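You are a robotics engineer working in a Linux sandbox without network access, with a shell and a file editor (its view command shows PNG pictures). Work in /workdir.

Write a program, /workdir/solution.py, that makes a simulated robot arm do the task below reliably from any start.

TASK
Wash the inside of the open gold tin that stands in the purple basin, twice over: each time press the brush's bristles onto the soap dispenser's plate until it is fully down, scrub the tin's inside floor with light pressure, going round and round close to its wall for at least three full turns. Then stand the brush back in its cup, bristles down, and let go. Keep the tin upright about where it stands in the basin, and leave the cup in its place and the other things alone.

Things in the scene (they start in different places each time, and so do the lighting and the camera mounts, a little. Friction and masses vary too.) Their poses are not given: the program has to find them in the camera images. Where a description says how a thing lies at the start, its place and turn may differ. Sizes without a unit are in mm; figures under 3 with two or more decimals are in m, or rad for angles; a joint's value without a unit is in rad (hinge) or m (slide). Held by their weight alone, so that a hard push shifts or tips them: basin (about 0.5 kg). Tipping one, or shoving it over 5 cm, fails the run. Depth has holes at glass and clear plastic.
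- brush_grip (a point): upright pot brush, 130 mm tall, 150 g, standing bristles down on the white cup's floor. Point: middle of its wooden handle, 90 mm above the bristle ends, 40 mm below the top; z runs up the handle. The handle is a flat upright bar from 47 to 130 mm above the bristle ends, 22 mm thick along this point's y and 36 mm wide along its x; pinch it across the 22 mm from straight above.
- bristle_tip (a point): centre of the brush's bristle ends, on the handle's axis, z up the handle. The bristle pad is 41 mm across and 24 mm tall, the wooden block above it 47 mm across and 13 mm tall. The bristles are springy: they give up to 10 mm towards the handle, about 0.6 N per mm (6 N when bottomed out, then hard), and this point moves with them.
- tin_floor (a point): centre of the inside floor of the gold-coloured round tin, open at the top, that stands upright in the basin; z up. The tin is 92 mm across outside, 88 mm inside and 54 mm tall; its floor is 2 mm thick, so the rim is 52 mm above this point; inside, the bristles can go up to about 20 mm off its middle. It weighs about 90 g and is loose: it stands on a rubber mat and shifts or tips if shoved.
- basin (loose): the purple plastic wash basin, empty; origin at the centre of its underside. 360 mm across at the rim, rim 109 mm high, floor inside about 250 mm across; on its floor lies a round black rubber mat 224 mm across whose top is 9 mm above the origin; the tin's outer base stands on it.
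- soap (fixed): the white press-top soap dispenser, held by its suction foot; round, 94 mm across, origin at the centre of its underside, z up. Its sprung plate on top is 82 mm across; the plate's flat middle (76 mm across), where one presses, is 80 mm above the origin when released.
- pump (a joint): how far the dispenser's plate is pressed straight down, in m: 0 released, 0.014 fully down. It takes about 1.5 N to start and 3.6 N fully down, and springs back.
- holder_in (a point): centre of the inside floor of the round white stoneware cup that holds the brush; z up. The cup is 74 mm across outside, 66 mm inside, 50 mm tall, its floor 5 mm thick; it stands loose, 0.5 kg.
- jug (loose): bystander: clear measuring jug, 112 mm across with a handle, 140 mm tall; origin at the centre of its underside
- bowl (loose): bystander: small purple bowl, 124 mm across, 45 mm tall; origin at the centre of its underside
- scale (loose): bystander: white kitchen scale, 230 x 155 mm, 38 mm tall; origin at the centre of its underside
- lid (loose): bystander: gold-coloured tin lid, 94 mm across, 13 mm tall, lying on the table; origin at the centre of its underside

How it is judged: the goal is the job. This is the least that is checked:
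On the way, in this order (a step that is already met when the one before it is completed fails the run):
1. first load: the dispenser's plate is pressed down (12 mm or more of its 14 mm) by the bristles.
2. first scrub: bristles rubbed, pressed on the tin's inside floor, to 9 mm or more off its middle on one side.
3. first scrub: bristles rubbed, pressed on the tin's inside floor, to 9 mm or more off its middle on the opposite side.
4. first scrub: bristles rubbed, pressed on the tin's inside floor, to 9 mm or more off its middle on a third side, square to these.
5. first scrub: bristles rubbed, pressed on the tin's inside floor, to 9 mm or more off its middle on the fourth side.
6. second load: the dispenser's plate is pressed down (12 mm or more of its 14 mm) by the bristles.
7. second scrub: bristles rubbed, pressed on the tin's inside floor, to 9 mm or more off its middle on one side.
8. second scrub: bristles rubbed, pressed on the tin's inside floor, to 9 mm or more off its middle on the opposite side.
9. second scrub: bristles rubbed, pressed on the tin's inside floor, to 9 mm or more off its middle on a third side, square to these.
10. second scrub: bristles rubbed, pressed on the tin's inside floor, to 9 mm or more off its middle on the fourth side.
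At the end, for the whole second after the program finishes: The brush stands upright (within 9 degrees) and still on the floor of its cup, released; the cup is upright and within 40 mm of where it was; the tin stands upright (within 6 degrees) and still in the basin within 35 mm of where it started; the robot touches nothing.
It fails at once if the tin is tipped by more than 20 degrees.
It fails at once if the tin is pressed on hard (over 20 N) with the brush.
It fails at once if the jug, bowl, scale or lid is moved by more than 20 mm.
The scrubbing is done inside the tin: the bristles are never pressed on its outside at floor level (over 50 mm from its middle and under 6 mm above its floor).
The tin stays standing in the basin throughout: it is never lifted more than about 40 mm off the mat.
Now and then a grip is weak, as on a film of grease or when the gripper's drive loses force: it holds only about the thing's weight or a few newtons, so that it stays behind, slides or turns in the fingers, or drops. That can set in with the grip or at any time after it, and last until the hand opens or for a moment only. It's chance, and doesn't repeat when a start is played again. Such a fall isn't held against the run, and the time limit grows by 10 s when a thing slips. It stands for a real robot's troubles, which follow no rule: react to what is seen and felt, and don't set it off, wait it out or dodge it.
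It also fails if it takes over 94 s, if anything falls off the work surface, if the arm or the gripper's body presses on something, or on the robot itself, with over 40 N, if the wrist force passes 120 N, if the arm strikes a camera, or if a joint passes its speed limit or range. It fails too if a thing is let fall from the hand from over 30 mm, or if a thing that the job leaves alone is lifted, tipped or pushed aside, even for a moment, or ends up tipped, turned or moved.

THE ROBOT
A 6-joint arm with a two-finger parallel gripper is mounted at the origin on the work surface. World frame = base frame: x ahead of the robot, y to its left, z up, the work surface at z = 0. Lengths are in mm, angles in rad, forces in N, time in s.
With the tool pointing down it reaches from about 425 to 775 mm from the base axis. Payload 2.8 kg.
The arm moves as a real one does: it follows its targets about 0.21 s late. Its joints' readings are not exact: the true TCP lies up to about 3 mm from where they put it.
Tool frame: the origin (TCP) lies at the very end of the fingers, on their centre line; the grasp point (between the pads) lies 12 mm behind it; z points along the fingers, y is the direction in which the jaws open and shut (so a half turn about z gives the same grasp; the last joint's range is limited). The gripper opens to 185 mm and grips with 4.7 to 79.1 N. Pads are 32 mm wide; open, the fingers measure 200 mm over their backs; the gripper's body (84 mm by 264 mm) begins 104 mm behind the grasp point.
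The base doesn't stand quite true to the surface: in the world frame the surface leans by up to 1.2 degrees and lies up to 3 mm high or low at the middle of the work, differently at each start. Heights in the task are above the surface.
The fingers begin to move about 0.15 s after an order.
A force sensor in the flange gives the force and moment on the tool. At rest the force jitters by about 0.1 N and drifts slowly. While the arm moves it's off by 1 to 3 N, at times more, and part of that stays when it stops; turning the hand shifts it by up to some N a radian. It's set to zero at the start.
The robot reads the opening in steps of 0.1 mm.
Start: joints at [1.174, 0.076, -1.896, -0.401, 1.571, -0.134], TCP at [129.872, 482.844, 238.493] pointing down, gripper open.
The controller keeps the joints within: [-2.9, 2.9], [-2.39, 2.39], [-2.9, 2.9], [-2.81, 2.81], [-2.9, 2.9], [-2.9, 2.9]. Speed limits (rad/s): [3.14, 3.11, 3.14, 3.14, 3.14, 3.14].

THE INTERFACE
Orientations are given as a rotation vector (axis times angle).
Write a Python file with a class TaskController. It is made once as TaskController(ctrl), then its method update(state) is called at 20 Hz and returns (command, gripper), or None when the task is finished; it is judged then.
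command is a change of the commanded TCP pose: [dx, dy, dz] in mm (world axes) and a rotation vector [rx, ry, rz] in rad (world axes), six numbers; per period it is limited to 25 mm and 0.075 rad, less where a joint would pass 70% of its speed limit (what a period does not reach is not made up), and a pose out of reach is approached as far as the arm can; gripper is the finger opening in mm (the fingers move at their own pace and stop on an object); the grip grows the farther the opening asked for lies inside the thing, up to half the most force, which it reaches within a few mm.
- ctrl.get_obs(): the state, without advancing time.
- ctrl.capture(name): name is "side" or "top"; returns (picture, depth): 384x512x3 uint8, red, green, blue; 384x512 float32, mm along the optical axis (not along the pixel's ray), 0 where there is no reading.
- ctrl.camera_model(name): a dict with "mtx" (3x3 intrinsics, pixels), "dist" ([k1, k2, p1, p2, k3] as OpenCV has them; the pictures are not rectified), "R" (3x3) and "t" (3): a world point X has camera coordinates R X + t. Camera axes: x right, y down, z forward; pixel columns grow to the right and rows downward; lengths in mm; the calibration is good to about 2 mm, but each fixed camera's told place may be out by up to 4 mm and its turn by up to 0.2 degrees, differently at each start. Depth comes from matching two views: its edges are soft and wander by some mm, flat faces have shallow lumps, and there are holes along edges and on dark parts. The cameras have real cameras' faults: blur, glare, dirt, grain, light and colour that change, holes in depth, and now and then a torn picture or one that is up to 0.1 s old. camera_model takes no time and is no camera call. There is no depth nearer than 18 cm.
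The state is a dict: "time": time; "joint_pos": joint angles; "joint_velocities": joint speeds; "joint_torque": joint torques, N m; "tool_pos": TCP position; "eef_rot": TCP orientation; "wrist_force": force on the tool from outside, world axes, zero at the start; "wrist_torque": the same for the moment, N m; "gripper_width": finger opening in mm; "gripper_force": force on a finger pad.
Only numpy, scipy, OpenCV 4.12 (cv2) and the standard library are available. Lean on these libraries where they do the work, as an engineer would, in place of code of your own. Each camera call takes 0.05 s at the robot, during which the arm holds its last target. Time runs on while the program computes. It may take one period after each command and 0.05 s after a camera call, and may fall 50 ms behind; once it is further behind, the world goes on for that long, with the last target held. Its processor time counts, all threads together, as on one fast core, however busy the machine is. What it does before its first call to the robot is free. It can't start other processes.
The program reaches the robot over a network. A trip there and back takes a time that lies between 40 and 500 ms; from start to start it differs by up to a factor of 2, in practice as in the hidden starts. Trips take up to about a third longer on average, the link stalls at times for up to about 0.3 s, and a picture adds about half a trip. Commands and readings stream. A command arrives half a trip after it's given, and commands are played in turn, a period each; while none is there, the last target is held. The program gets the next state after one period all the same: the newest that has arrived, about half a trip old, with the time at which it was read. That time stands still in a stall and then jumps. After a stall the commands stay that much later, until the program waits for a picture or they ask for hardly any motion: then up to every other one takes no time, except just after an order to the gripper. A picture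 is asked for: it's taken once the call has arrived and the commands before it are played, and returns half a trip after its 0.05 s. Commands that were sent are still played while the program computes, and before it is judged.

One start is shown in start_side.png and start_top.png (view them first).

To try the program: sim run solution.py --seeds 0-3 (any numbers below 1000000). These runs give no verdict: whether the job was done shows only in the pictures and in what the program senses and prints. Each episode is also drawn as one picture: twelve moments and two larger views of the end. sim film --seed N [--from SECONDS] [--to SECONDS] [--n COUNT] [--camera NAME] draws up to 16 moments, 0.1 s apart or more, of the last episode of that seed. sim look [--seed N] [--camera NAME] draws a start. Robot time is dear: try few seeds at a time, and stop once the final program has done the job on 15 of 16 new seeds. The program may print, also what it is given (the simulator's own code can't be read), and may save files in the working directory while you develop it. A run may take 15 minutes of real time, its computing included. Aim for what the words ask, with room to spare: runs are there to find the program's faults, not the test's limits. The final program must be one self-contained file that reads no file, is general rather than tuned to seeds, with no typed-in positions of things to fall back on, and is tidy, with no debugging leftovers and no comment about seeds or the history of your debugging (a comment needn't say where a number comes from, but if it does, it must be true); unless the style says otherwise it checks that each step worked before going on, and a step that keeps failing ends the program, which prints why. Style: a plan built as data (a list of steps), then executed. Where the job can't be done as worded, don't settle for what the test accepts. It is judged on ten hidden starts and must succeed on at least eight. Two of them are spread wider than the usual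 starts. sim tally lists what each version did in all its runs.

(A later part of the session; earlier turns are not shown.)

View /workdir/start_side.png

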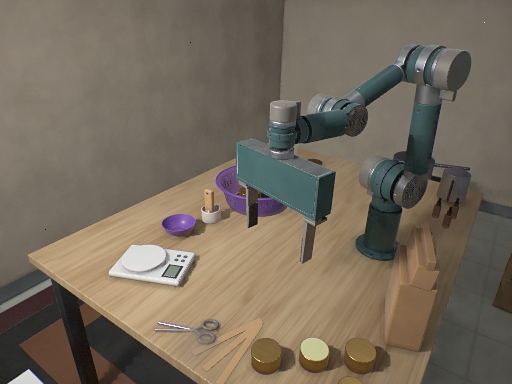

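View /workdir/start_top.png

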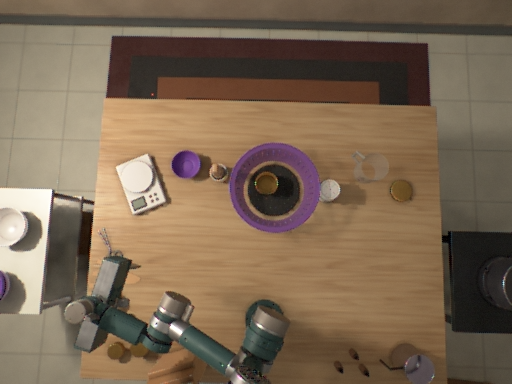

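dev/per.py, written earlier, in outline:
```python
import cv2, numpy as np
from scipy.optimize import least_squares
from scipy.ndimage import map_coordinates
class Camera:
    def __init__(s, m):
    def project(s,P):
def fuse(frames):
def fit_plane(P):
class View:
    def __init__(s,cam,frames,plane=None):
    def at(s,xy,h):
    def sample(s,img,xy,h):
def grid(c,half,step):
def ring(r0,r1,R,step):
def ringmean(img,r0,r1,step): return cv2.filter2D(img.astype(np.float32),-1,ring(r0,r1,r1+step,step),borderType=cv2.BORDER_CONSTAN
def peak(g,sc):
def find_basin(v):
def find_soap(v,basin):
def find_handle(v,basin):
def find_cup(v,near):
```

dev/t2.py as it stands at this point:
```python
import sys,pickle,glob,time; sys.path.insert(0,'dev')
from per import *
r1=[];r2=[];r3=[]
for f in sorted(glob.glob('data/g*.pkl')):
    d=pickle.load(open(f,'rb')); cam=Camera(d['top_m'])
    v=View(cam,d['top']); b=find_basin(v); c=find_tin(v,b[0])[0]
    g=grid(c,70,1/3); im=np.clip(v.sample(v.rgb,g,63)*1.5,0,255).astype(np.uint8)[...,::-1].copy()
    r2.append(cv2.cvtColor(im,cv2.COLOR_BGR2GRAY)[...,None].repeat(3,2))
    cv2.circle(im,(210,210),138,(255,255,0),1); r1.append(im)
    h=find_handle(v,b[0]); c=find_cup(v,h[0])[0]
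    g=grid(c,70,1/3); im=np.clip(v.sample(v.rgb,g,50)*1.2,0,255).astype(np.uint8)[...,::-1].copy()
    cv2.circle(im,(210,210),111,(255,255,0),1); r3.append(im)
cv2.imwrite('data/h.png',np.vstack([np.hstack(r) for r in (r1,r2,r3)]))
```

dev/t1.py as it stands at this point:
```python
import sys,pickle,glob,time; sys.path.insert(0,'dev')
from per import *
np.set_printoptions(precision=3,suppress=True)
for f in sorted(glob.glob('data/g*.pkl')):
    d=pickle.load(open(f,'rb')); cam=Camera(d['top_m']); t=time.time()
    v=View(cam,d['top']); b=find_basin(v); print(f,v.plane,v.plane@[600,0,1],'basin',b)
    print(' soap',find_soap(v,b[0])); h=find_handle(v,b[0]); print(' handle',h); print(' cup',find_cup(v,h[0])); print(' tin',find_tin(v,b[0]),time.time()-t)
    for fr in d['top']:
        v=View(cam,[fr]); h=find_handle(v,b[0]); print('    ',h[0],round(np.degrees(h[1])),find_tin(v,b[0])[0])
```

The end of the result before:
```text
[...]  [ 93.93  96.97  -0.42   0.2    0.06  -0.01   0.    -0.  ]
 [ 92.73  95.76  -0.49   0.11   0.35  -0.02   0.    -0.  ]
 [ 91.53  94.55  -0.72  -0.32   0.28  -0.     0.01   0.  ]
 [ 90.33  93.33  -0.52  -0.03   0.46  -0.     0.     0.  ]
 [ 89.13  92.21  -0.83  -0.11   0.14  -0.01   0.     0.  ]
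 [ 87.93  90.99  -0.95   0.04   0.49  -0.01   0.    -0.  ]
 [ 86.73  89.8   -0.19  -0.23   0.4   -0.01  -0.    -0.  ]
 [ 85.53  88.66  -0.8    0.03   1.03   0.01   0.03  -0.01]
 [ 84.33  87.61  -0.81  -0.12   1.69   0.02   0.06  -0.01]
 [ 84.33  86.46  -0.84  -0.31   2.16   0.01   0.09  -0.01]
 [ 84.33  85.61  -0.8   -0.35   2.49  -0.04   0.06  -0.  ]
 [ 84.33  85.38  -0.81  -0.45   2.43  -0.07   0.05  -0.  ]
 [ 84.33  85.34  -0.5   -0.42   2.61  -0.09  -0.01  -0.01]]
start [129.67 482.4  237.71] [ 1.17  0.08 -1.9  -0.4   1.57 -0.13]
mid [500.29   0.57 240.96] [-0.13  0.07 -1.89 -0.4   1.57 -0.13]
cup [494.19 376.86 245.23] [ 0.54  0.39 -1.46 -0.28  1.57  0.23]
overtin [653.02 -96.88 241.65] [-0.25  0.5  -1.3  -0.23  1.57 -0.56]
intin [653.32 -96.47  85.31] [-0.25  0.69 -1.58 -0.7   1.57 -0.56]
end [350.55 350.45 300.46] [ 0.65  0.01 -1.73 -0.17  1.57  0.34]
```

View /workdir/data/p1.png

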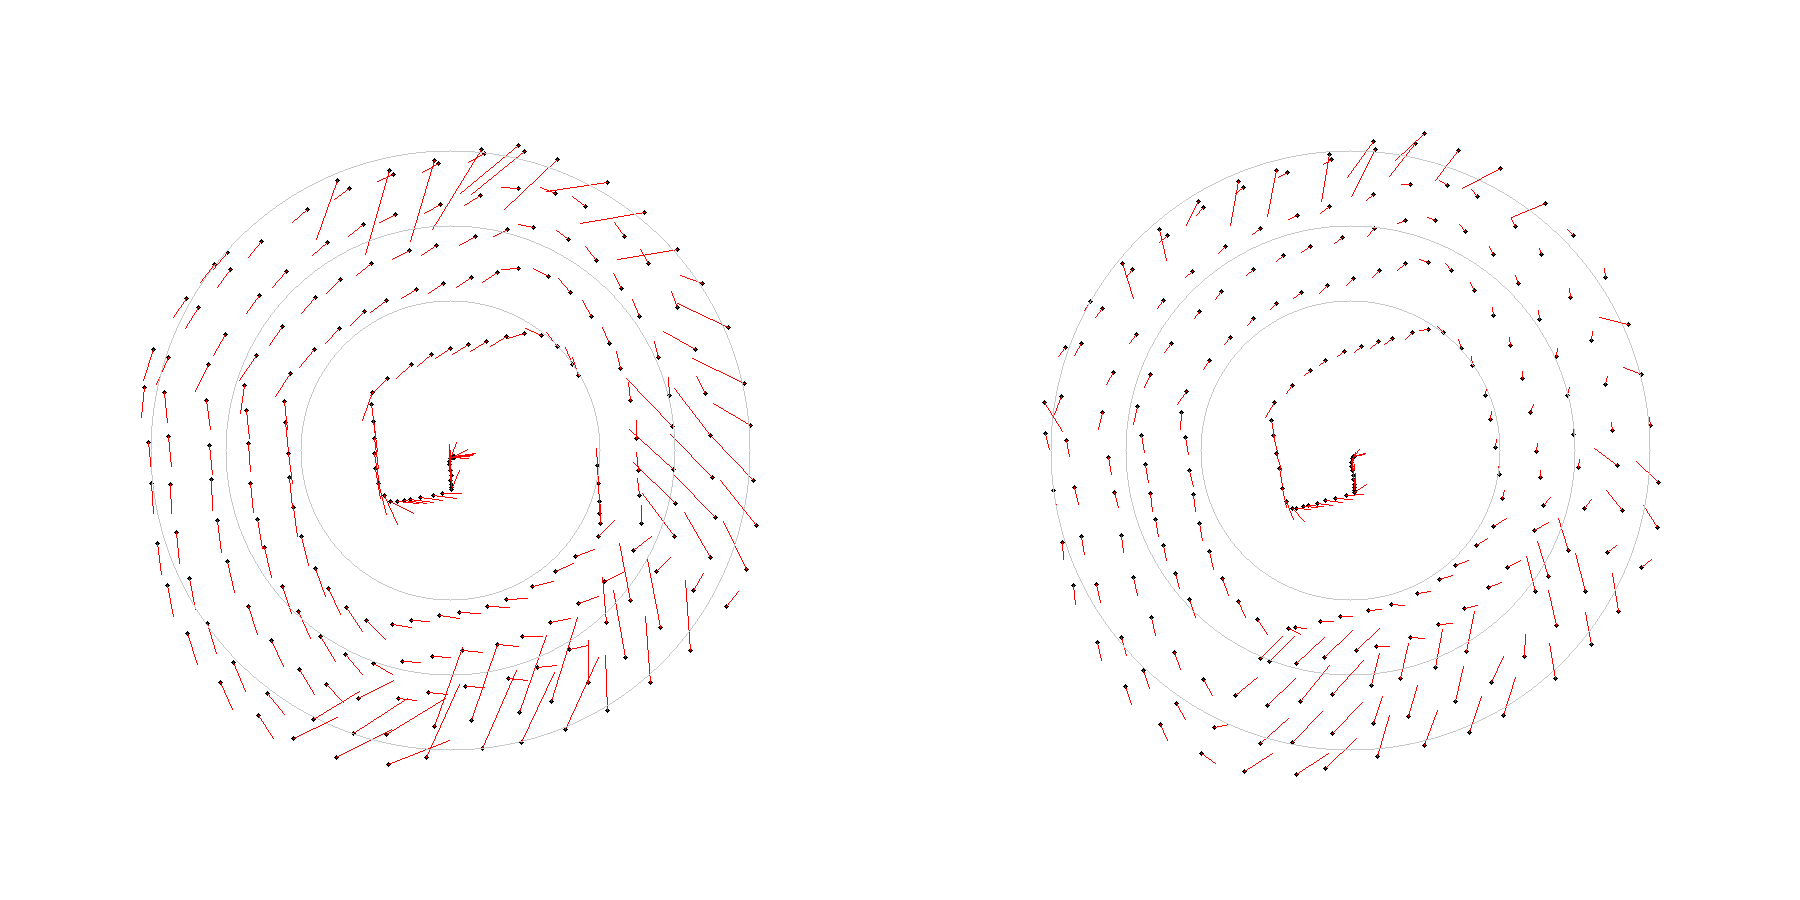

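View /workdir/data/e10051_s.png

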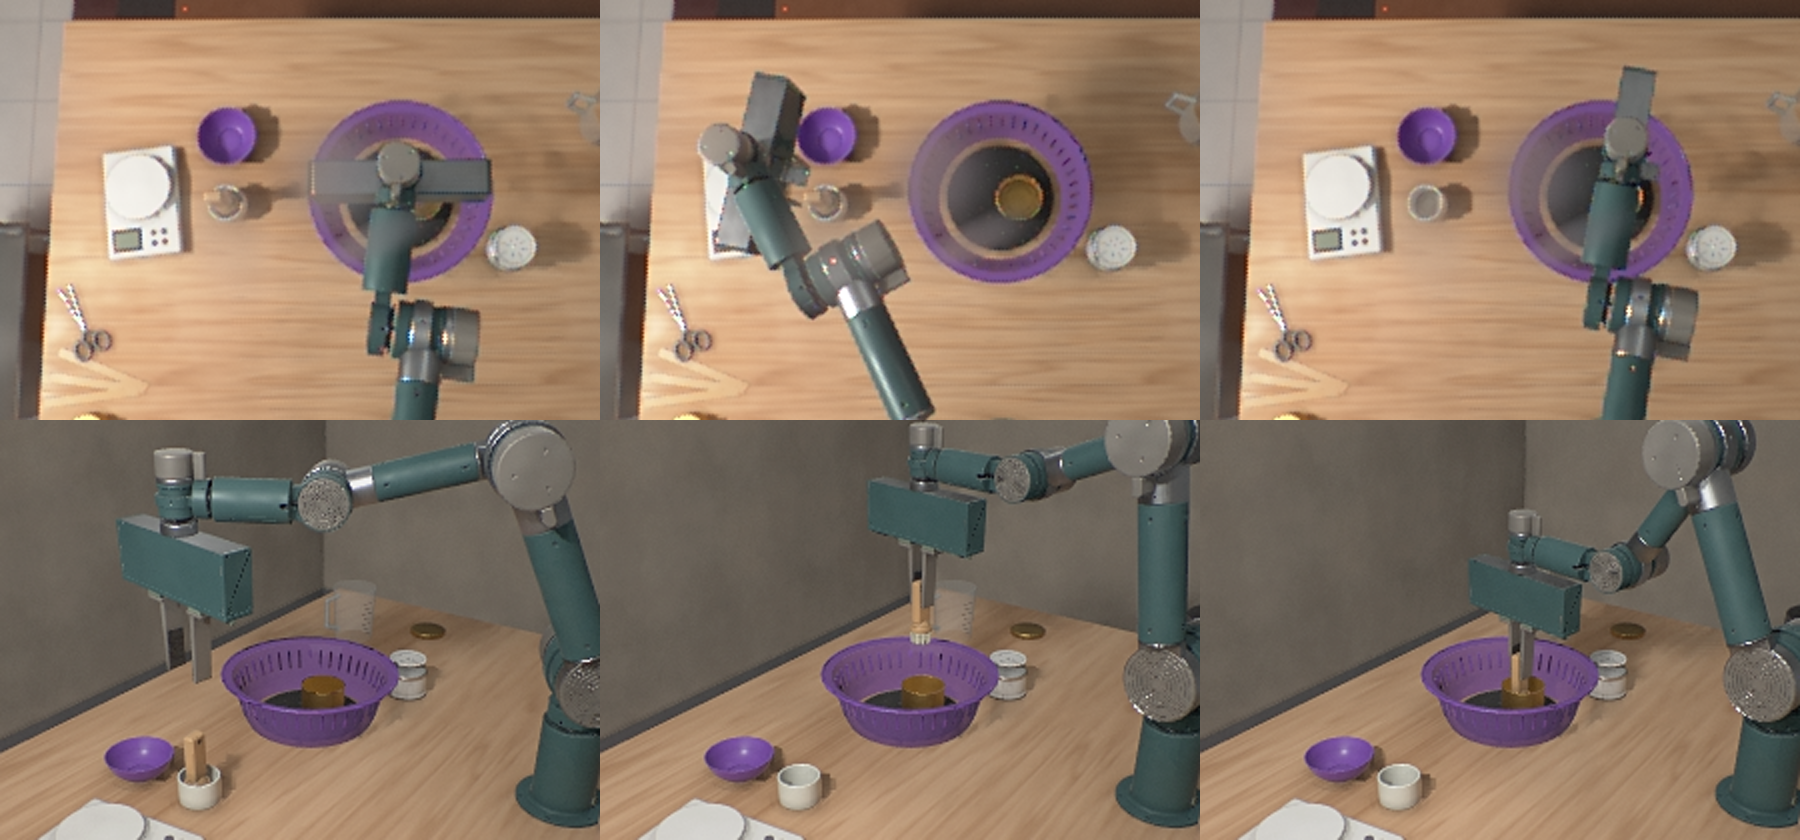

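```bash
cd /workdir; cat > dev/t2.py <<'E'
import sys,pickle,glob,time; sys.path.insert(0,'dev')
from per import *
rows=[]
for f in sorted(glob.glob('data/[ge]*.pkl'))[:2]+['data/g00.pkl','data/g02.pkl']:
    d=pickle.load(open(f,'rb')); cam=Camera(d['top_m'])
    v=View(cam,d['top']); b=find_basin(v); h=find_handle(v,b[0]); c=find_cup(v,h[0])[0]
    g=grid(c,60,1/3); row=[]
    rgb=lambda v,H:np.clip(v.sample(v.rgb,g,H)*1.2,0,255).astype(np.uint8)[...,::-1].copy()
    dep=lambda v,H:cv2.applyColorMap(np.clip(np.nan_to_num(v.sample(v.h,g,H))*255/150,0,255).astype(np.uint8),cv2.COLORMAP_TURBO)
    for im in (rgb(v,135),dep(v,135)):
        cv2.polylines(im,[cv2.boxPoints(((180,180),(66,108),-np.degrees(h[1]))).astype(np.int32)],True,(255,255,255)); row.append(im)
    v2=View(cam,d['shots'][3][2],v.plane) if 'shots' in d else v
    for im in (rgb(v,50),rgb(v2,50),dep(v2,50)):
        cv2.circle(im,(180,180),111,(255,255,0),1); row.append(im)
    rows.append(np.hstack(row))
cv2.imwrite('data/h.png',np.vstack(rows))
E
python3 dev/t2.py
```

View /workdir/data/h.png

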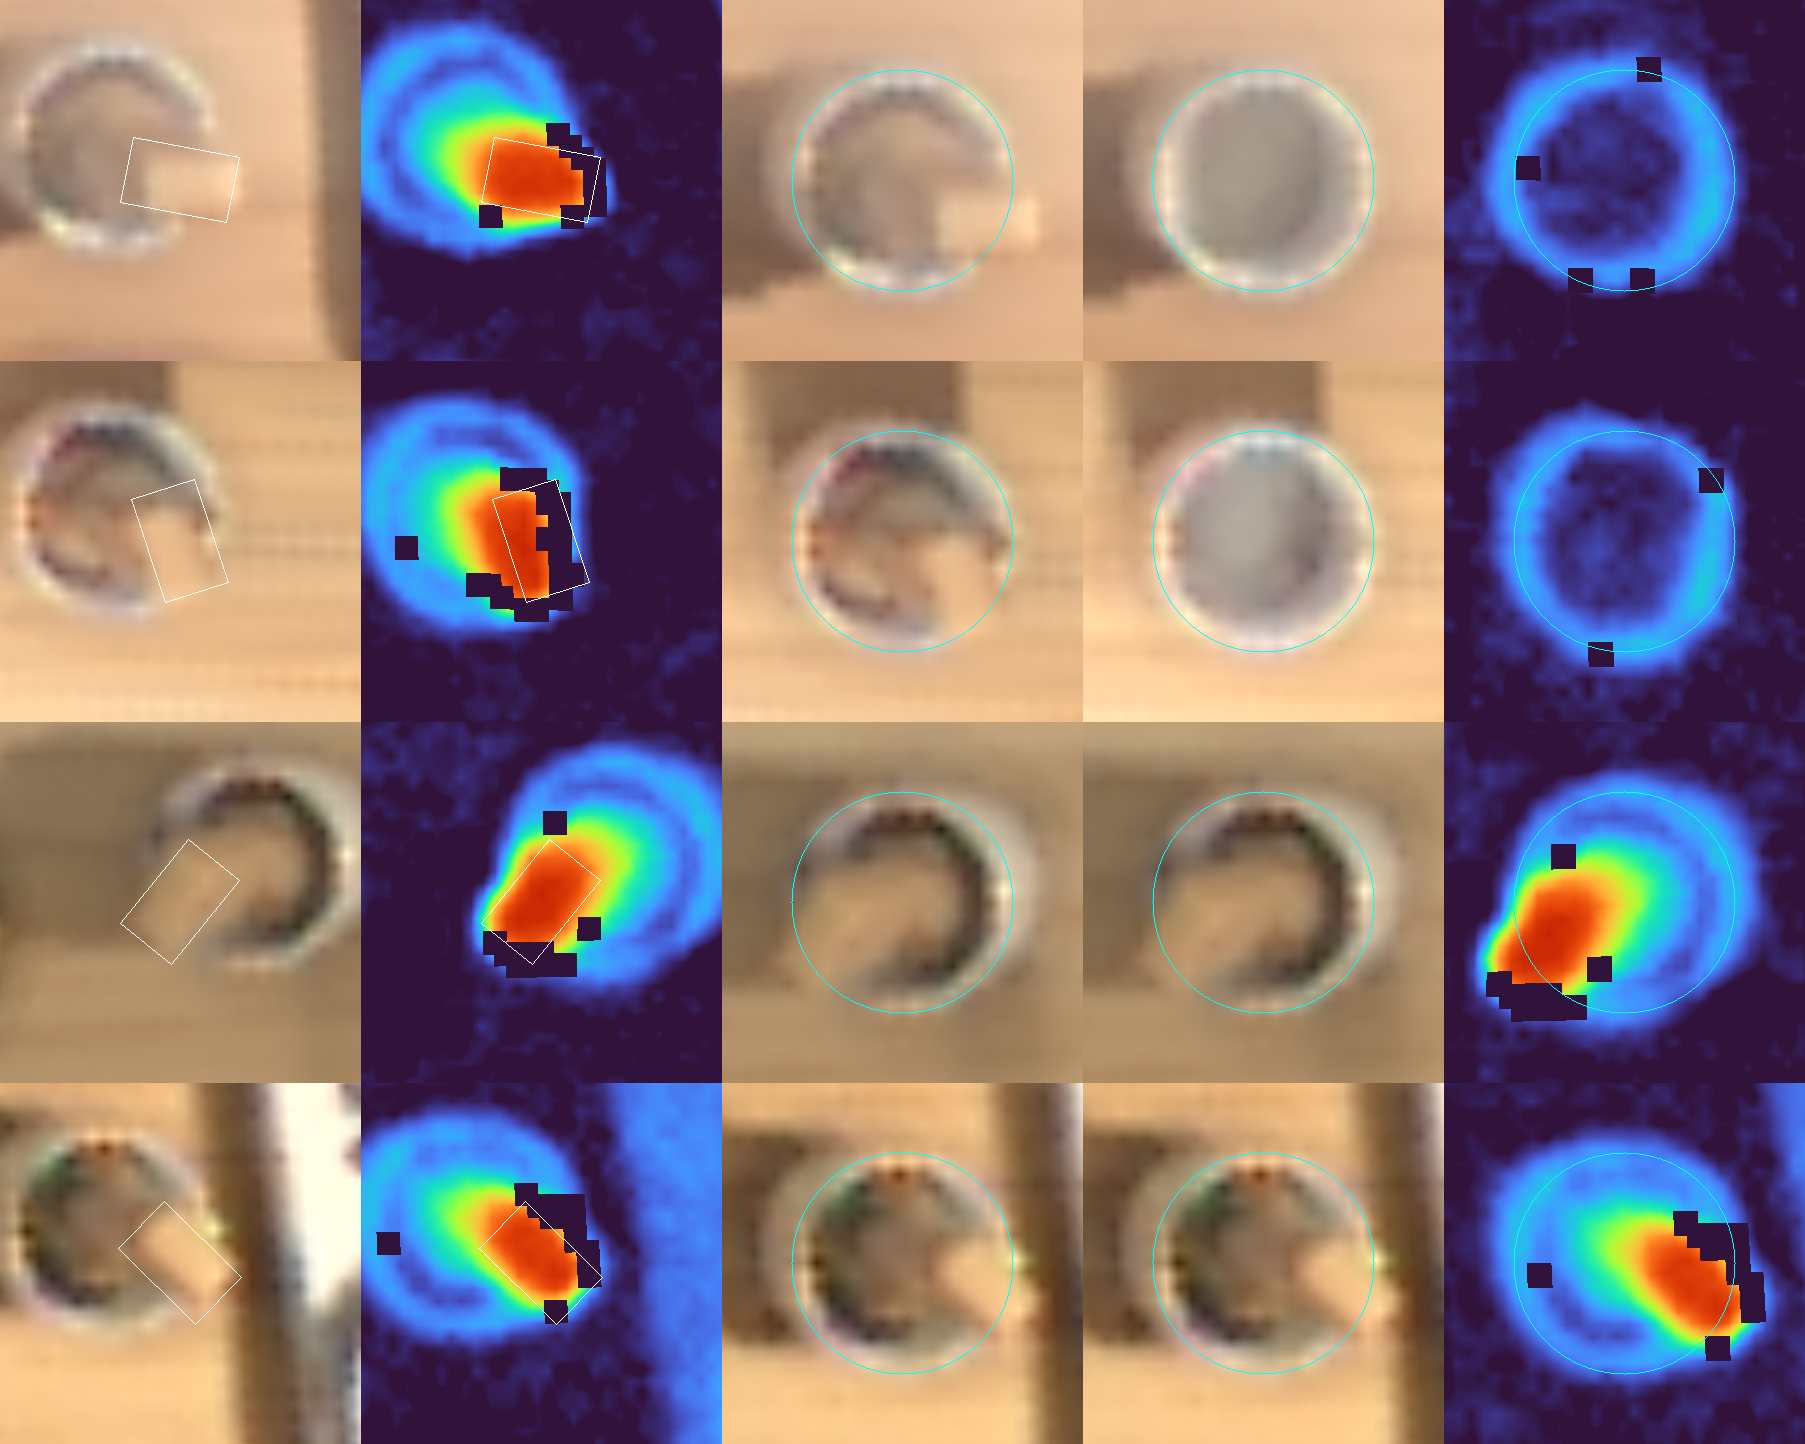

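```bash
cd /workdir; cat > solution.py <<'E'
"""Wash the gold tin with the pot brush, twice, and stand the brush back in its cup.

The job is the list PLAN, run step by step. The top camera finds the things; heights
and the tin's exact middle are then found by touch. A step that fails raises a Trouble,
which names the steps that put things right before it is tried again.
Lengths are in mm, angles in rad, forces in N, times in s.
"""
from collections import Counter, deque
from typing import NamedTuple

import cv2
import numpy as np
from scipy.optimize import least_squares
from scipy.spatial.transform import Rotation

# The things. Heights are above the work surface.
BASIN_RIM_H, BASIN_R = 109.0, 180.0
TIN_FLOOR_H, TIN_RIM_H, TIN_R = 11.0, 63.0, 46.0
TIN_PLAY = 19.5             # how far the brush can go off the tin's middle
PLATE_H, PLATE_STROKE = 80.0, 14.0
CUP_FLOOR_H, CUP_RIM_H = 5.0, 50.0
BRUSH_LENGTH, HANDLE_THICKNESS = 130.0, 22.0
BRUSH_WEIGHT = 1.5
BRISTLE_RATE = 0.6          # N per mm
STANDING_SAG = BRUSH_WEIGHT / BRISTLE_RATE

# The hand.
DT = 0.05
HANG = 78.0                 # from the TCP down to the bristle ends
MAX_SLIDE = BRUSH_LENGTH - HANG
OPEN, SHUT = 56.0, 10.0
CARRY_H = 250.0             # TCP height at which the brush clears everything
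SPEED, ACCELERATION, TURN_SPEED = 420.0, 1000.0, 1.2
SENSOR_ARM = 0.3            # m, from the force sensor to the brush's head

# The work.
PUMP_FORCE = 5.8            # the plate is fully down at 3.6 N
SCRUB_FORCE = 3.0
SCRUB_RADIUS = 16.5
SCRUB_TURNS = 3.25
SPIRAL_TURNS = 1.5
TURN_TIME = 1.9
WALL_FORCE = 0.9
HEIGHT_TOLERANCE = 9.0
MAX_TRIES = 4


class Step(NamedTuple):
    name: str
    action: str             # a method of Washer


PLAN = [
    Step("find the things", "survey"),
    Step("take the brush", "pick"),
    Step("first load of soap", "load"),
    Step("first scrub", "scrub"),
    Step("second load of soap", "load"),
    Step("second scrub", "scrub"),
    Step("stand the brush in its cup", "stow"),
]
REGRIP = [
    Step("let go of the brush", "let_go"),
    Step("look for the brush", "find_brush"),
    Step("take the brush again", "pick"),
]


class Trouble(Exception):
    """A step did not work; `remedy` lists the steps to do before trying it again."""

    def __init__(self, why, remedy=()):
        super().__init__(why)
        self.remedy = list(remedy)


# ---------------------------------------------------------------- seeing

def unit(angle):
    return np.stack([np.cos(angle), np.sin(angle)], -1)


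def norm(vectors):
    return np.linalg.norm(vectors, axis=-1)


def wrap(angle, period=2 * np.pi):
    return (angle + period / 2) % period - period / 2


def grid(centre, half_size, step):
    """A raster of (x, y) points about a centre."""
    axes = [c + np.arange(-h, h + step / 2, step)
            for c, h in zip(centre, np.broadcast_to(half_size, 2))]
    return np.stack(np.meshgrid(*axes, indexing="ij"), -1)


def ring_mean(image, inner, outer, step):
    """The mean of a raster over a ring about each of its points."""
    r = norm(grid((0, 0), np.ceil(outer / step) * step, step))
    kernel = ((r >= inner) & (r <= outer)).astype(np.float32)
    return cv2.filter2D(image.astype(np.float32), -1, kernel / kernel.sum(),
                        borderType=cv2.BORDER_CONSTANT)


def best(points, score, allowed=True):
    score = np.where(allowed, score, -np.inf)
    index = np.unravel_index(score.argmax(), score.shape)
    return points[index], score[index]


class Camera:
    def __init__(self, ctrl, name):
        self.ctrl, self.name = ctrl, name
        model = ctrl.camera_model(name)
        self.mtx, self.dist, self.R, self.t = (
            np.asarray(model[key], float) for key in ("mtx", "dist", "R", "t"))
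        self.eye = -self.R.T @ self.t
        rows, columns = np.mgrid[:384, :512]
        pixels = np.dstack([columns, rows]).reshape(-1, 1, 2).astype(float)
        ideal = cv2.undistortPoints(pixels, self.mtx, self.dist).reshape(384, 512, 2)
        self.rays = np.dstack([ideal, np.ones((384, 512))]) @ self.R

    def project(self, points):
        pixels = cv2.projectPoints(points.reshape(-1, 3), cv2.Rodrigues(self.R)[0],
                                   self.t, self.mtx, self.dist)[0]
        return pixels.reshape(*points.shape[:-1], 2).astype(np.float32)

    def shoot(self, count):
        """The mean picture of some frames, and each pixel's world point (NaN in holes)."""
        pictures, depths = zip(*(self.ctrl.capture(self.name) for _ in range(count)))
        readings = np.count_nonzero(depths, axis=0)
        depth = np.where(readings > 0, np.sum(depths, 0) / np.maximum(readings, 1), np.nan)
        return np.mean(pictures, 0, dtype=np.float32), self.eye + self.rays * depth[..., None]


class Surface:
    """The plane of the work surface, fitted to a depth picture."""

    def __init__(self, points):
        p = points[::3, ::3].reshape(-1, 3)
        p = p[(norm(p[:, :2]) < 900) & (p[:, 0] > 250) & (abs(p[:, 2]) < 40)]
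        design = np.c_[p[:, :2], np.ones(len(p))]
        near = np.ones(len(p), bool)
        for tolerance in (15, 8, 6, 6):
            self.plane = np.linalg.lstsq(design[near], p[near, 2], rcond=None)[0]
            near = abs(design @ self.plane - p[:, 2]) < tolerance

    def z(self, xy):
        return xy @ self.plane[:2] + self.plane[2]

    def point(self, xy, height):
        return np.concatenate([xy, (self.z(xy) + height)[..., None]], -1)

    def height(self, points):
        return points[..., 2] - self.z(points[..., :2])


class Standing(NamedTuple):
    """The brush where it stands."""
    xy: np.ndarray
    yaw: float              # direction of the handle's wide side
    base: float             # height of what it stands on


class TopView:
    """A look from above. Each thing is sought in the view rectified to its own height."""

    WORK_AREA = (500.0, 0.0), (340.0, 700.0)     # centre and half size; covers the reach

    def __init__(self, camera, frames, surface=None):
        self.camera = camera
        self.colour, points = camera.shoot(frames)
        self.surface = surface or Surface(points)
        self.height = self.surface.height(points).astype(np.float32)

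    def sample(self, image, xy, height):
        pixels = self.camera.project(self.surface.point(xy, height))
        return cv2.remap(image, pixels, None, cv2.INTER_LINEAR)

    def basin(self):
        xy = grid(*self.WORK_AREA, 5)
        rgb = self.sample(self.colour, xy, BASIN_RIM_H)
        purple = rgb[..., 2] - rgb[..., 1] > 0.04 * rgb.sum(-1)
        centre, score = best(xy, ring_mean(purple, BASIN_R - 25, BASIN_R - 2, 5)
                             - ring_mean(purple, BASIN_R + 2, BASIN_R + 20, 5))
        if score < 0.4:
            raise Trouble("the basin is not to be seen")
        return centre

    def tin(self, basin):
        """Roughly from the ring that the wall makes in depth, finely from the rim's edge."""
        xy = grid(basin, 150, 2)
        height = np.clip(np.nan_to_num(self.sample(self.height, xy, TIN_RIM_H)), 9, 60)
        centre, score = best(xy, ring_mean(height, TIN_R - 5, TIN_R + 3, 2)
                             - ring_mean(height, 0, 32, 2), norm(xy - basin) < 90)
        if score < 6:
            raise Trouble("the tin is not to be seen in the basin")
        gold = self.colour @ np.float32([1, 0.5, -0.5])
        outward = unit(np.linspace(0, 2 * np.pi, 72, endpoint=False))
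        radii = TIN_R + np.arange(-7, 9.1, 0.5)
        for _ in range(3):
            spokes = self.sample(gold, centre + outward[:, None] * radii[:, None], TIN_RIM_H)
            edge = radii[np.gradient(cv2.blur(spokes, (7, 1)), axis=1).argmin(1)]
            fit = least_squares(lambda p: outward @ p[:2] + p[2] - edge, [0, 0, TIN_R],
                                loss="cauchy")
            centre = centre + fit.x[:2]
        return centre

    def plate(self, basin):
        xy = grid(*self.WORK_AREA, 4)
        height = self.sample(self.height, xy, PLATE_H)
        centre, score = best(xy, ring_mean(abs(height - PLATE_H) < 12, 0, 38, 4)
                             - ring_mean(height > PLATE_H - 15, 50, 62, 4),
                             norm(xy - basin) > BASIN_R)
        if score < 0.5:
            raise Trouble("the soap dispenser is not to be seen")
        return centre

    def handle(self, xy, step, base, allowed=True):
        """The brush standing on something `base` high within the raster, or None."""
        top = base + BRUSH_LENGTH - STANDING_SAG
        height = self.sample(self.height, xy, top)
        centre, score = best(xy, ring_mean(abs(height - top) < 18, 0, 12, step)
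                             - ring_mean(height > top - 35, 32, 45, step), allowed)
        if score < 0.45:
            return None
        # Holes line the edge of the handle's end: they count as what is highest beside them.
        known = np.nan_to_num(self.height)
        filled = np.where(np.isnan(self.height), cv2.dilate(known, np.ones((3, 3))), known)
        xy = grid(centre, 34, 1)
        height = self.sample(filled, xy, top - 12)
        top = np.percentile(height[norm(xy - centre) < 12], 80)
        weights = np.clip((height - top + 22) / 12, 0, 1).ravel()
        points = xy.reshape(-1, 2)
        wide = np.linalg.eigh(np.cov(points.T, aweights=weights))[1][:, 1]
        return Standing(np.average(points, 0, weights), np.arctan2(wide[1], wide[0]), base)

    def cup(self, near):
        """The cup's white rim, which is brightest in blue against the wood."""
        xy = grid(near, 70, 1)
        blue = self.sample(self.colour, xy, CUP_RIM_H)[..., 2]
        beside = (ring_mean(blue, 26, 30, 1) + ring_mean(blue, 40, 44, 1)) / 2
        return best(xy, ring_mean(blue, 33.5, 36.5, 1) - beside, norm(xy - near) < 20)[0]


# ---------------------------------------------------------------- moving and feeling

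def pointing_down(yaw):
    return Rotation.from_euler("xz", [np.pi, yaw])


class Arm:
    """Keeps the commanded pose. Its motions are generators of one command a period."""

    def __init__(self, state):
        self.pos = np.array(state["tool_pos"], float)
        self.rot = Rotation.from_rotvec(state["eef_rot"])
        self.opening = state["gripper_width"]
        self.states = deque([state], maxlen=20)
        self.zero_force, self.zero_moment = np.zeros(3), np.zeros(3)
        self.droop = np.zeros(3)        # measured less commanded position, at rest

    def read(self, state):
        if state["time"] > self.states[-1]["time"]:
            self.states.append(state)

    def recent(self, key, count=1):
        return np.mean([state[key] for state in list(self.states)[-count:]], 0)

    @property
    def tcp(self):
        return self.recent("tool_pos")

    @property
    def width(self):
        return self.recent("gripper_width")

    @property
    def velocity(self):
        before, now = self.states[-2], self.states[-1]
        return (now["tool_pos"] - before["tool_pos"]) / (now["time"] - before["time"])

    def push(self, count=3):
        """The upward force on the tool since the last tare."""
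        return (self.recent("wrist_force", count) - self.zero_force)[2]

    def side_force(self):
        """The level force on the brush's head, from the moment, which is far less noisy."""
        moment = self.recent("wrist_torque") - self.zero_moment
        return np.array([-moment[1], moment[0]]) / SENSOR_ARM

    def command(self, pos=None, rot=None):
        pos = self.pos if pos is None else np.array(pos, float)
        rot = self.rot if rot is None else rot
        change = np.r_[pos - self.pos, (rot * self.rot.inv()).as_rotvec()]
        self.pos, self.rot = pos, rot
        return change, self.opening

    def wait(self, seconds):
        for _ in range(round(seconds / DT)):
            yield self.command()

    def move(self, goal, rot=None, speed=SPEED):
        """Move smoothly to a pose, on an arc about the base."""
        start, start_rot = self.pos, self.rot
        ends = np.array([[norm(p[:2]), np.arctan2(p[1], p[0]), p[2]] for p in (start, goal)])
        span = ends[1] - ends[0]
        length = norm(span * [1, ends[:, 0].max(), 1])
        turn = np.zeros(3) if rot is None else (rot * start_rot.inv()).as_rotvec()
        duration = np.pi * max(length / speed / 2, norm(turn) / TURN_SPEED / 2,
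                               np.sqrt(length / ACCELERATION / 2))
        periods = int(duration / DT) + 1
        for share in (1 - np.cos(np.pi * np.arange(1, periods + 1) / periods)) / 2:
            radius, azimuth, z = ends[0] + share * span
            yield self.command([*(radius * unit(azimuth)), z],
                               Rotation.from_rotvec(share * turn) * start_rot)

    def move_z(self, z, speed=SPEED):
        yield from self.move(np.r_[self.pos[:2], z], speed=speed)

    def settle(self):
        """Wait until the arm has arrived."""
        yield from self.wait(0.3)
        for _ in range(round(1.5 / DT)):
            if norm(self.tcp - self.pos) < 3 and norm(self.velocity) < 8:
                return
            yield self.command()
        miss, self.pos = norm(self.tcp - self.pos), self.tcp
        if miss > 5:
            raise Trouble(f"the arm stopped {miss:.0f} mm short of its goal")

    def tare(self):
        yield from self.settle()
        yield from self.wait(0.25)
        self.zero_force = self.recent("wrist_force", 5)
        self.zero_moment = self.recent("wrist_torque", 5)
        self.droop = self.tcp - self.pos

    def feel_down(self, force, lowest):
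        """Lower until the bristles carry `force`; False if the TCP gets to `lowest` first.

        The command leads the measured position by about what the bristles have still
        to give, so that neither the arm's lag nor a stalled link makes it overshoot.
        """
        for _ in range(round(10 / DT)):
            push = self.push()
            if self.push(4) > force - 0.5:
                return True
            if self.tcp[2] < lowest:
                break
            lead = (force - push) / BRISTLE_RATE + 0.7
            if push < 1:
                lead = max(lead, 8.5)
            z = max(self.tcp[2] - self.droop[2] - lead, self.pos[2] - 30 * DT)
            yield self.command([*self.pos[:2], z])
        return False

    def touch_z(self):
        """The TCP height at which the pressed bristles would just touch."""
        return self.recent("tool_pos", 4)[2] + self.push(4) / BRISTLE_RATE

    def jaws(self, opening):
        """Open or shut the fingers and wait until they have stopped."""
        self.opening = opening
        before = self.width
        for period in range(round(2 / DT)):
            yield self.command()
            begun = abs(self.width - before) > 1 or period * DT > 0.7
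            if begun and abs(self.width - self.recent("gripper_width", 4)) < 0.15:
                return


# ---------------------------------------------------------------- the steps

class Washer:
    def __init__(self, ctrl):
        self.top = Camera(ctrl, "top")
        self.arm = Arm(ctrl.get_obs())
        self.surface = self.basin = self.tin = self.plate = self.cup = None
        self.brush = None               # where it was last seen standing
        self.holding = False
        self.yaw = 0.0
        self.aim = np.zeros(2)          # TCP less seen place, with the brush right over it

    def watch_grip(self):
        if self.holding and self.arm.width < HANDLE_THICKNESS - 5:
            self.holding = False
            raise Trouble("the brush has left the fingers", REGRIP)

    def rise(self):
        z = self.surface.z(self.arm.pos[:2]) + CARRY_H
        if self.arm.pos[2] < z - 20:
            yield from self.arm.move_z(z, speed=300)

    def go_over(self, xy, rot=None):
        if norm(xy - self.arm.pos[:2]) > 3 or rot is not None:
            yield from self.rise()
            yield from self.arm.move(self.surface.point(xy, CARRY_H), rot)

    def press_on(self, xy, height, force, stroke=0.0):
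        """Press the bristles on something; return how much higher than expected it was met."""
        arm = self.arm
        expected = self.surface.z(xy) + height + HANG
        yield from self.go_over(xy + self.aim)
        yield from arm.move_z(expected + MAX_SLIDE + 5, speed=300)
        yield from arm.tare()
        lowest = expected - stroke - force / BRISTLE_RATE - HEIGHT_TOLERANCE
        if not (yield from arm.feel_down(force, lowest)):
            raise Trouble("the brush gives way in the fingers", REGRIP)
        return arm.touch_z() + stroke - expected

    def survey(self):
        yield self.arm.command()
        view = TopView(self.top, 8)
        self.surface = view.surface
        self.basin = view.basin()
        self.tin = view.tin(self.basin)
        self.plate = view.plate(self.basin)
        xy = grid(*view.WORK_AREA, 4)
        brush = view.handle(xy, 4, CUP_FLOOR_H, norm(xy - self.basin) > BASIN_R + 10)
        if brush is None:
            raise Trouble("the brush is not to be seen")
        self.cup = view.cup(brush.xy)
        self.brush = brush._replace(xy=(brush.xy + self.cup) / 2)

    def pick(self):
        arm, brush = self.arm, self.brush
        self.yaw = wrap(brush.yaw, np.pi)
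        across = unit(self.yaw + np.pi / 2)
        self.aim = across * (self.aim @ across)     # the jaws centre the brush only across
        arm.opening = OPEN
        yield from self.go_over(brush.xy + self.aim, pointing_down(self.yaw))
        base = self.surface.z(brush.xy) + brush.base
        yield from arm.move_z(base + BRUSH_LENGTH + 12, speed=300)
        yield from arm.tare()
        for command in arm.move_z(base + HANG - STANDING_SAG - arm.droop[2], speed=80):
            yield command
            if arm.push(2) > 6:
                raise Trouble("a finger came down on something", REGRIP[:2])
        yield from arm.settle()
        yield from arm.jaws(SHUT)
        if abs(arm.width - HANDLE_THICKNESS) > 2.5:
            raise Trouble(f"the fingers closed to {arm.width:.1f} mm", REGRIP[:2])
        self.holding = True
        yield from self.rise()

    def load(self):
        excess = yield from self.press_on(self.plate, PLATE_H, PUMP_FORCE, PLATE_STROKE)
        if abs(excess) > HEIGHT_TOLERANCE:
            raise Trouble(f"the plate was met {excess:+.0f} mm off its height", REGRIP)
        yield from self.arm.wait(0.4)
        held = self.arm.push(6)
        if held < PUMP_FORCE - 1.5:
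            raise Trouble(f"the force on the plate fell to {held:.1f} N", REGRIP)
        print(f"plate down with {held:.1f} N, {excess:+.1f} mm off the expected height")
        yield from self.rise()

    def scrub(self):
        """Spiral out from the middle, then circle beside the wall, giving way where it is met."""
        arm = self.arm
        excess = yield from self.press_on(self.tin, TIN_FLOOR_H, SCRUB_FORCE)
        if abs(excess) > HEIGHT_TOLERANCE:
            raise Trouble(f"the tin's floor was met {excess:+.0f} mm off its height", REGRIP)
        z = first_z = arm.touch_z() - SCRUB_FORCE / BRISTLE_RATE - arm.droop[2]
        centre = arm.pos[:2]
        turns, bearing, touches = 0.0, 0.0, 0
        for phase in np.arange(0, SPIRAL_TURNS + SCRUB_TURNS + 3, DT / TURN_TIME):
            radius = SCRUB_RADIUS * min(1.0, phase / SPIRAL_TURNS) ** 0.6
            centre = centre + np.clip(self.tin + self.aim - centre, -0.6, 0.6)
            z += np.clip(arm.push(6) - SCRUB_FORCE, -2, 2) * DT
            yield arm.command([*(centre + radius * unit(-2 * np.pi * phase)), z])
            if abs(z - first_z) > 5:
                raise Trouble("the brush shifts in the fingers while scrubbing", REGRIP)
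            touches += self.heed_wall()
            offset = (arm.tcp - arm.droop)[:2] - self.tin - self.aim
            last, bearing = bearing, np.arctan2(offset[1], offset[0])
            if phase > SPIRAL_TURNS and norm(offset) > 12 and arm.push(4) > 1:
                turns += wrap(last - bearing) / (2 * np.pi)
            if turns >= SCRUB_TURNS:
                break
        else:
            raise Trouble(f"only {turns:.1f} turns were made pressed near the wall")
        print(f"{turns:.2f} turns, floor {excess:+.1f} mm off the expected height, "
              f"{touches} wall readings, aim {self.aim.round(1)}")
        yield from arm.move(np.r_[self.tin + self.aim, z])
        yield from arm.wait(0.15)
        yield from self.rise()

    def heed_wall(self):
        """Friction acts along the path; a force square to it is the wall, and corrects the aim."""
        arm = self.arm
        velocity, force = arm.velocity[:2], arm.side_force()
        if norm(velocity) < 10:
            return False
        along = velocity / norm(velocity)
        square = force - along * (force @ along)
        to_middle = self.tin + self.aim - (arm.tcp - arm.droop)[:2]
        if norm(square) < WALL_FORCE or square @ to_middle < 0:
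            return False
        self.aim = self.aim + 0.3 * max(TIN_PLAY - norm(to_middle), 0) * square / norm(square)
        return True

    def stow(self):
        excess = yield from self.press_on(self.cup, CUP_FLOOR_H, BRUSH_WEIGHT + 0.7)
        if excess > 14:
            raise Trouble(f"the brush stopped {excess:.0f} mm above the cup's floor")
        yield from self.let_go()
        yield from self.find_brush()
        off = norm(self.brush.xy - self.cup)
        if off > 18:
            raise Trouble(f"the handle stands {off:.0f} mm off the cup's middle", REGRIP[2:])
        print(f"brush upright in its cup, {off:.0f} mm off the middle ({excess:+.1f})")

    def let_go(self):
        self.holding = False
        yield from self.arm.jaws(OPEN)
        if self.arm.width < OPEN - 5:
            raise Trouble("the fingers do not open")
        yield from self.rise()

    def find_brush(self):
        """Swing the arm out of the camera's way and look wherever the brush can stand."""
        arm = self.arm
        places = sorted([(self.cup, CUP_FLOOR_H), (self.tin, TIN_FLOOR_H), (self.plate, PLATE_H)],
                        key=lambda place: norm(place[0] - arm.pos[:2]))
        azimuth = np.arctan2(*places[0][0][::-1])
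        yield from self.go_over(480 * unit(azimuth + np.copysign(0.45, azimuth)))
        yield from arm.settle()
        view = TopView(self.top, 6, self.surface)
        for centre, base in places:
            xy = grid(centre, 100, 2)
            brush = view.handle(xy, 2, base, norm(xy - centre) < 50)
            if brush is not None:
                self.brush = brush
                return
        raise Trouble("the brush is not to be seen standing")


class TaskController:
    def __init__(self, ctrl):
        self.washer = Washer(ctrl)
        self.commands = self.execute(PLAN)

    def update(self, state):
        self.washer.arm.read(state)
        return next(self.commands, None)

    def execute(self, plan):
        todo, failures = deque(plan), Counter()
        while todo:
            step = todo[0]
            try:
                for command in getattr(self.washer, step.action)():
                    yield command
                    self.washer.watch_grip()
                todo.popleft()
            except Trouble as trouble:
                failures[step.name] += 1
                print(f"{self.washer.arm.recent('time'):.1f} s, {step.name}: {trouble}")
                if failures[step.name] >= MAX_TRIES:
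                    print(f"Giving up: '{step.name}' failed {MAX_TRIES} times.")
                    return
                remedy = [s for s in trouble.remedy if s.action != step.action]
                todo.extendleft(reversed(remedy))
        print("Done.")
E
cat > dev/wrap.py <<'E'

import pickle as _pk
_TC=TaskController
class _Spy:
    def __init__(s,c,d): s.c=c; s.d=d
    def __getattr__(s,n): return getattr(s.c,n)
    def capture(s,n):
        r=s.c.capture(n); s.d['caps'].append((len(s.d['log']),n,r)); return r
class TaskController(_TC):
    def __init__(s,ctrl):
        s.d={'log':[],'caps':[],'top_m':ctrl.camera_model('top'),'side_m':ctrl.camera_model('side')}
        s.ctrl=ctrl; s.fn='/workdir/data/r%d.pkl'%(abs(s.d['top_m']['t'][0])*1000); print(s.fn)
        super().__init__(_Spy(ctrl,s.d))
    def tag(s):
        f=s.commands.gi_frame
        return f.f_locals['step'].action if f is not None and 'step' in f.f_locals else ''
    def update(s,st):
        s.d['log'].append((s.tag(),st,s.washer.arm.pos.copy(),s.washer.aim.copy(),s.washer.arm.zero_moment.copy()))
        try: r=super().update(st)
        except Exception:
            import traceback; print(traceback.format_exc()); r=None
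        if r is None or 93<st['time']<93.06:
            w=s.washer; s.d['scene']={k:getattr(w,k) for k in('basin','tin','plate','cup')}; s.d['plane']=w.surface.plane
            if r is None:
                s.d['end']=[s.ctrl.capture('top') for _ in range(2)]
                try:
                    class C: 
                        capture=staticmethod(lambda n,it=iter(s.d['end']):next(it))
                    w.top.ctrl=C; v=TopView(w.top,2,w.surface); print('tin moved',(v.tin(w.basin)-w.tin).round(1),'cup moved',(v.cup(w.cup)-w.cup).round(1))
                except Exception as e: print(e)
            _pk.dump(s.d,open(s.fn,'wb'))
        return r
E
cat > dev/t1.py <<'E'
import sys,pickle,glob,time; sys.path.insert(0,'.')
from solution import *
np.set_printoptions(precision=1,suppress=True)
class C:
    def __init__(s,d): s.d=d; s.f=d['top'] if 'top' in d else [c[2] for c in d['caps'][:8]]; s.i=0
    def camera_model(s,n): return s.d[n+'_m']
    def capture(s,n): s.i+=1; return s.f[(s.i-1)%len(s.f)]
for f in sorted(glob.glob('data/[ger]*.pkl')):
    c=C(pickle.load(open(f,'rb'))); cam=Camera(c,'top'); t=time.time(); v=TopView(cam,len(c.f))
    b=v.basin(); xy=grid(*v.WORK_AREA,4); h=v.handle(xy,4,5,norm(xy-b)>190); cup=v.cup(h.xy)
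    print(f,b,v.tin(b),v.plate(b),cup,h.xy-cup,round(np.degrees(wrap(h.yaw,np.pi))),round(time.time()-t,2))
E
python3 dev/t1.py
```

```text
data/e10051.pkl [540.   5.] [532.4 -34. ] [ 428. -220.] [525.  363.9] [1. 0.] 82 0.16
data/e28815.pkl [655. -75.] [652.9 -97. ] [ 452. -440.] [493.4 380.9] [ 3. -4.] 22 0.15
data/g00.pkl [590. -20.] [566.7  -1.8] [484. 228.] [ 514.2 -385.2] [ 2. -4.] -39 0.14
data/g01.pkl [540.   5.] [532.4 -34.2] [ 428. -220.] [524.7 363.6] [1. 0.] 82 0.13
data/g02.pkl [630. -30.] [653.6 -28.4] [ 420. -332.] [495.4 423.7] [-2.  2.] 47 0.14
data/g03.pkl [655. -75.] [652.8 -96.9] [ 452. -440.] [492.9 381.4] [ 3. -5.] 21 0.14
```

```bash
cd /workdir; cat > dev/go.sh <<'E'
cat solution.py dev/wrap.py > dev/logged.py; sim run dev/logged.py --seeds $1
E
sh dev/go.sh 4-7
```

```text
seed 4: ran (68.5 s)
  peaks (forces smoothed over 0.04 s; joint_speed as a share of its limit): {'wrist_N': 10.99, 'joint_speed': 0.3}
  printed:
    /workdir/data/r22517.pkl
    plate down with 11.3 N, +0.9 mm off the expected height
    3.27 turns, floor +1.2 mm off the expected height, 1 wall readings, aim [-0.9  0.1]
    plate down with 12.1 N, +0.8 mm off the expected height
    3.26 turns, floor +0.9 mm off the expected height, 0 wall readings, aim [-0.9  0.1]
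    brush upright in its cup, 3 mm off the middle (+0.1)
    Done.
    tin moved [0.  0.1] cup moved [ 0. -1.]
seed 5: ran (66.57 s, 0.15 s of it while the program computed)
  peaks (forces smoothed over 0.04 s; joint_speed as a share of its limit): {'wrist_N': 12.71, 'joint_speed': 0.31}
  printed:
    /workdir/data/r16674.pkl
    plate down with 13.3 N, +0.6 mm off the expected height
    3.26 turns, floor +0.9 mm off the expected height, 0 wall readings, aim [-0.  0.]
    plate down with 13.4 N, +0.2 mm off the expected height
    3.26 turns, floor +0.9 mm off the expected height, 0 wall readings, aim [-0.  0.]
    brush upright in its cup, 5 mm off the middle (+1.1)
    Done.
    tin moved [-0.2  0.3] cup moved [ 0. -1.]
seed 6: ran (71.78 s, 0.06 s of it while the program computed)
  peaks (forces smoothed over 0.04 s; joint_speed as a share of its limit): {'wrist_N': 13.82, 'joint_speed': 0.32}
  printed:
    /workdir/data/r1259.pkl
    plate down with 13.4 N, +0.5 mm off the expected height
    3.25 turns, floor +0.2 mm off the expected height, 0 wall readings, aim [-0.  0.]
    plate down with 9.6 N, -0.3 mm off the expected height
    3.28 turns, floor -0.3 mm off the expected height, 0 wall readings, aim [-0.  0.]
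    brush upright in its cup, 2 mm off the middle (-0.0)
    Done.
    tin moved [-0.3 -0. ] cup moved [ 1. -1.]
seed 7: ran (72.14 s, 0.06 s of it while the program computed)
  peaks (forces smoothed over 0.04 s; joint_speed as a share of its limit): {'wrist_N': 14.4, 'joint_speed': 0.31}
  printed:
    /workdir/data/r17825.pkl
    plate down with 12.7 N, +1.6 mm off the expected height
    3.26 turns, floor +0.7 mm off the expected height, 0 wall readings, aim [0. 0.]
    plate down with 14.5 N, +2.7 mm off the expected height
    3.26 turns, floor +0.8 mm off the expected height, 0 wall readings, aim [0. 0.]
    brush upright in its cup, 4 mm off the middle (-0.2)
    Done.
    tin moved [-0.1  0. ] cup moved [0. 1.]
seed 4 drawn, picture: /workdir/pics/film_10_4.png
seed 5 drawn, picture: /workdir/pics/film_10_5.png
seed 6 drawn, picture: /workdir/pics/film_10_6.png
seed 7 drawn, picture: /workdir/pics/film_10_7.png
4 run
```

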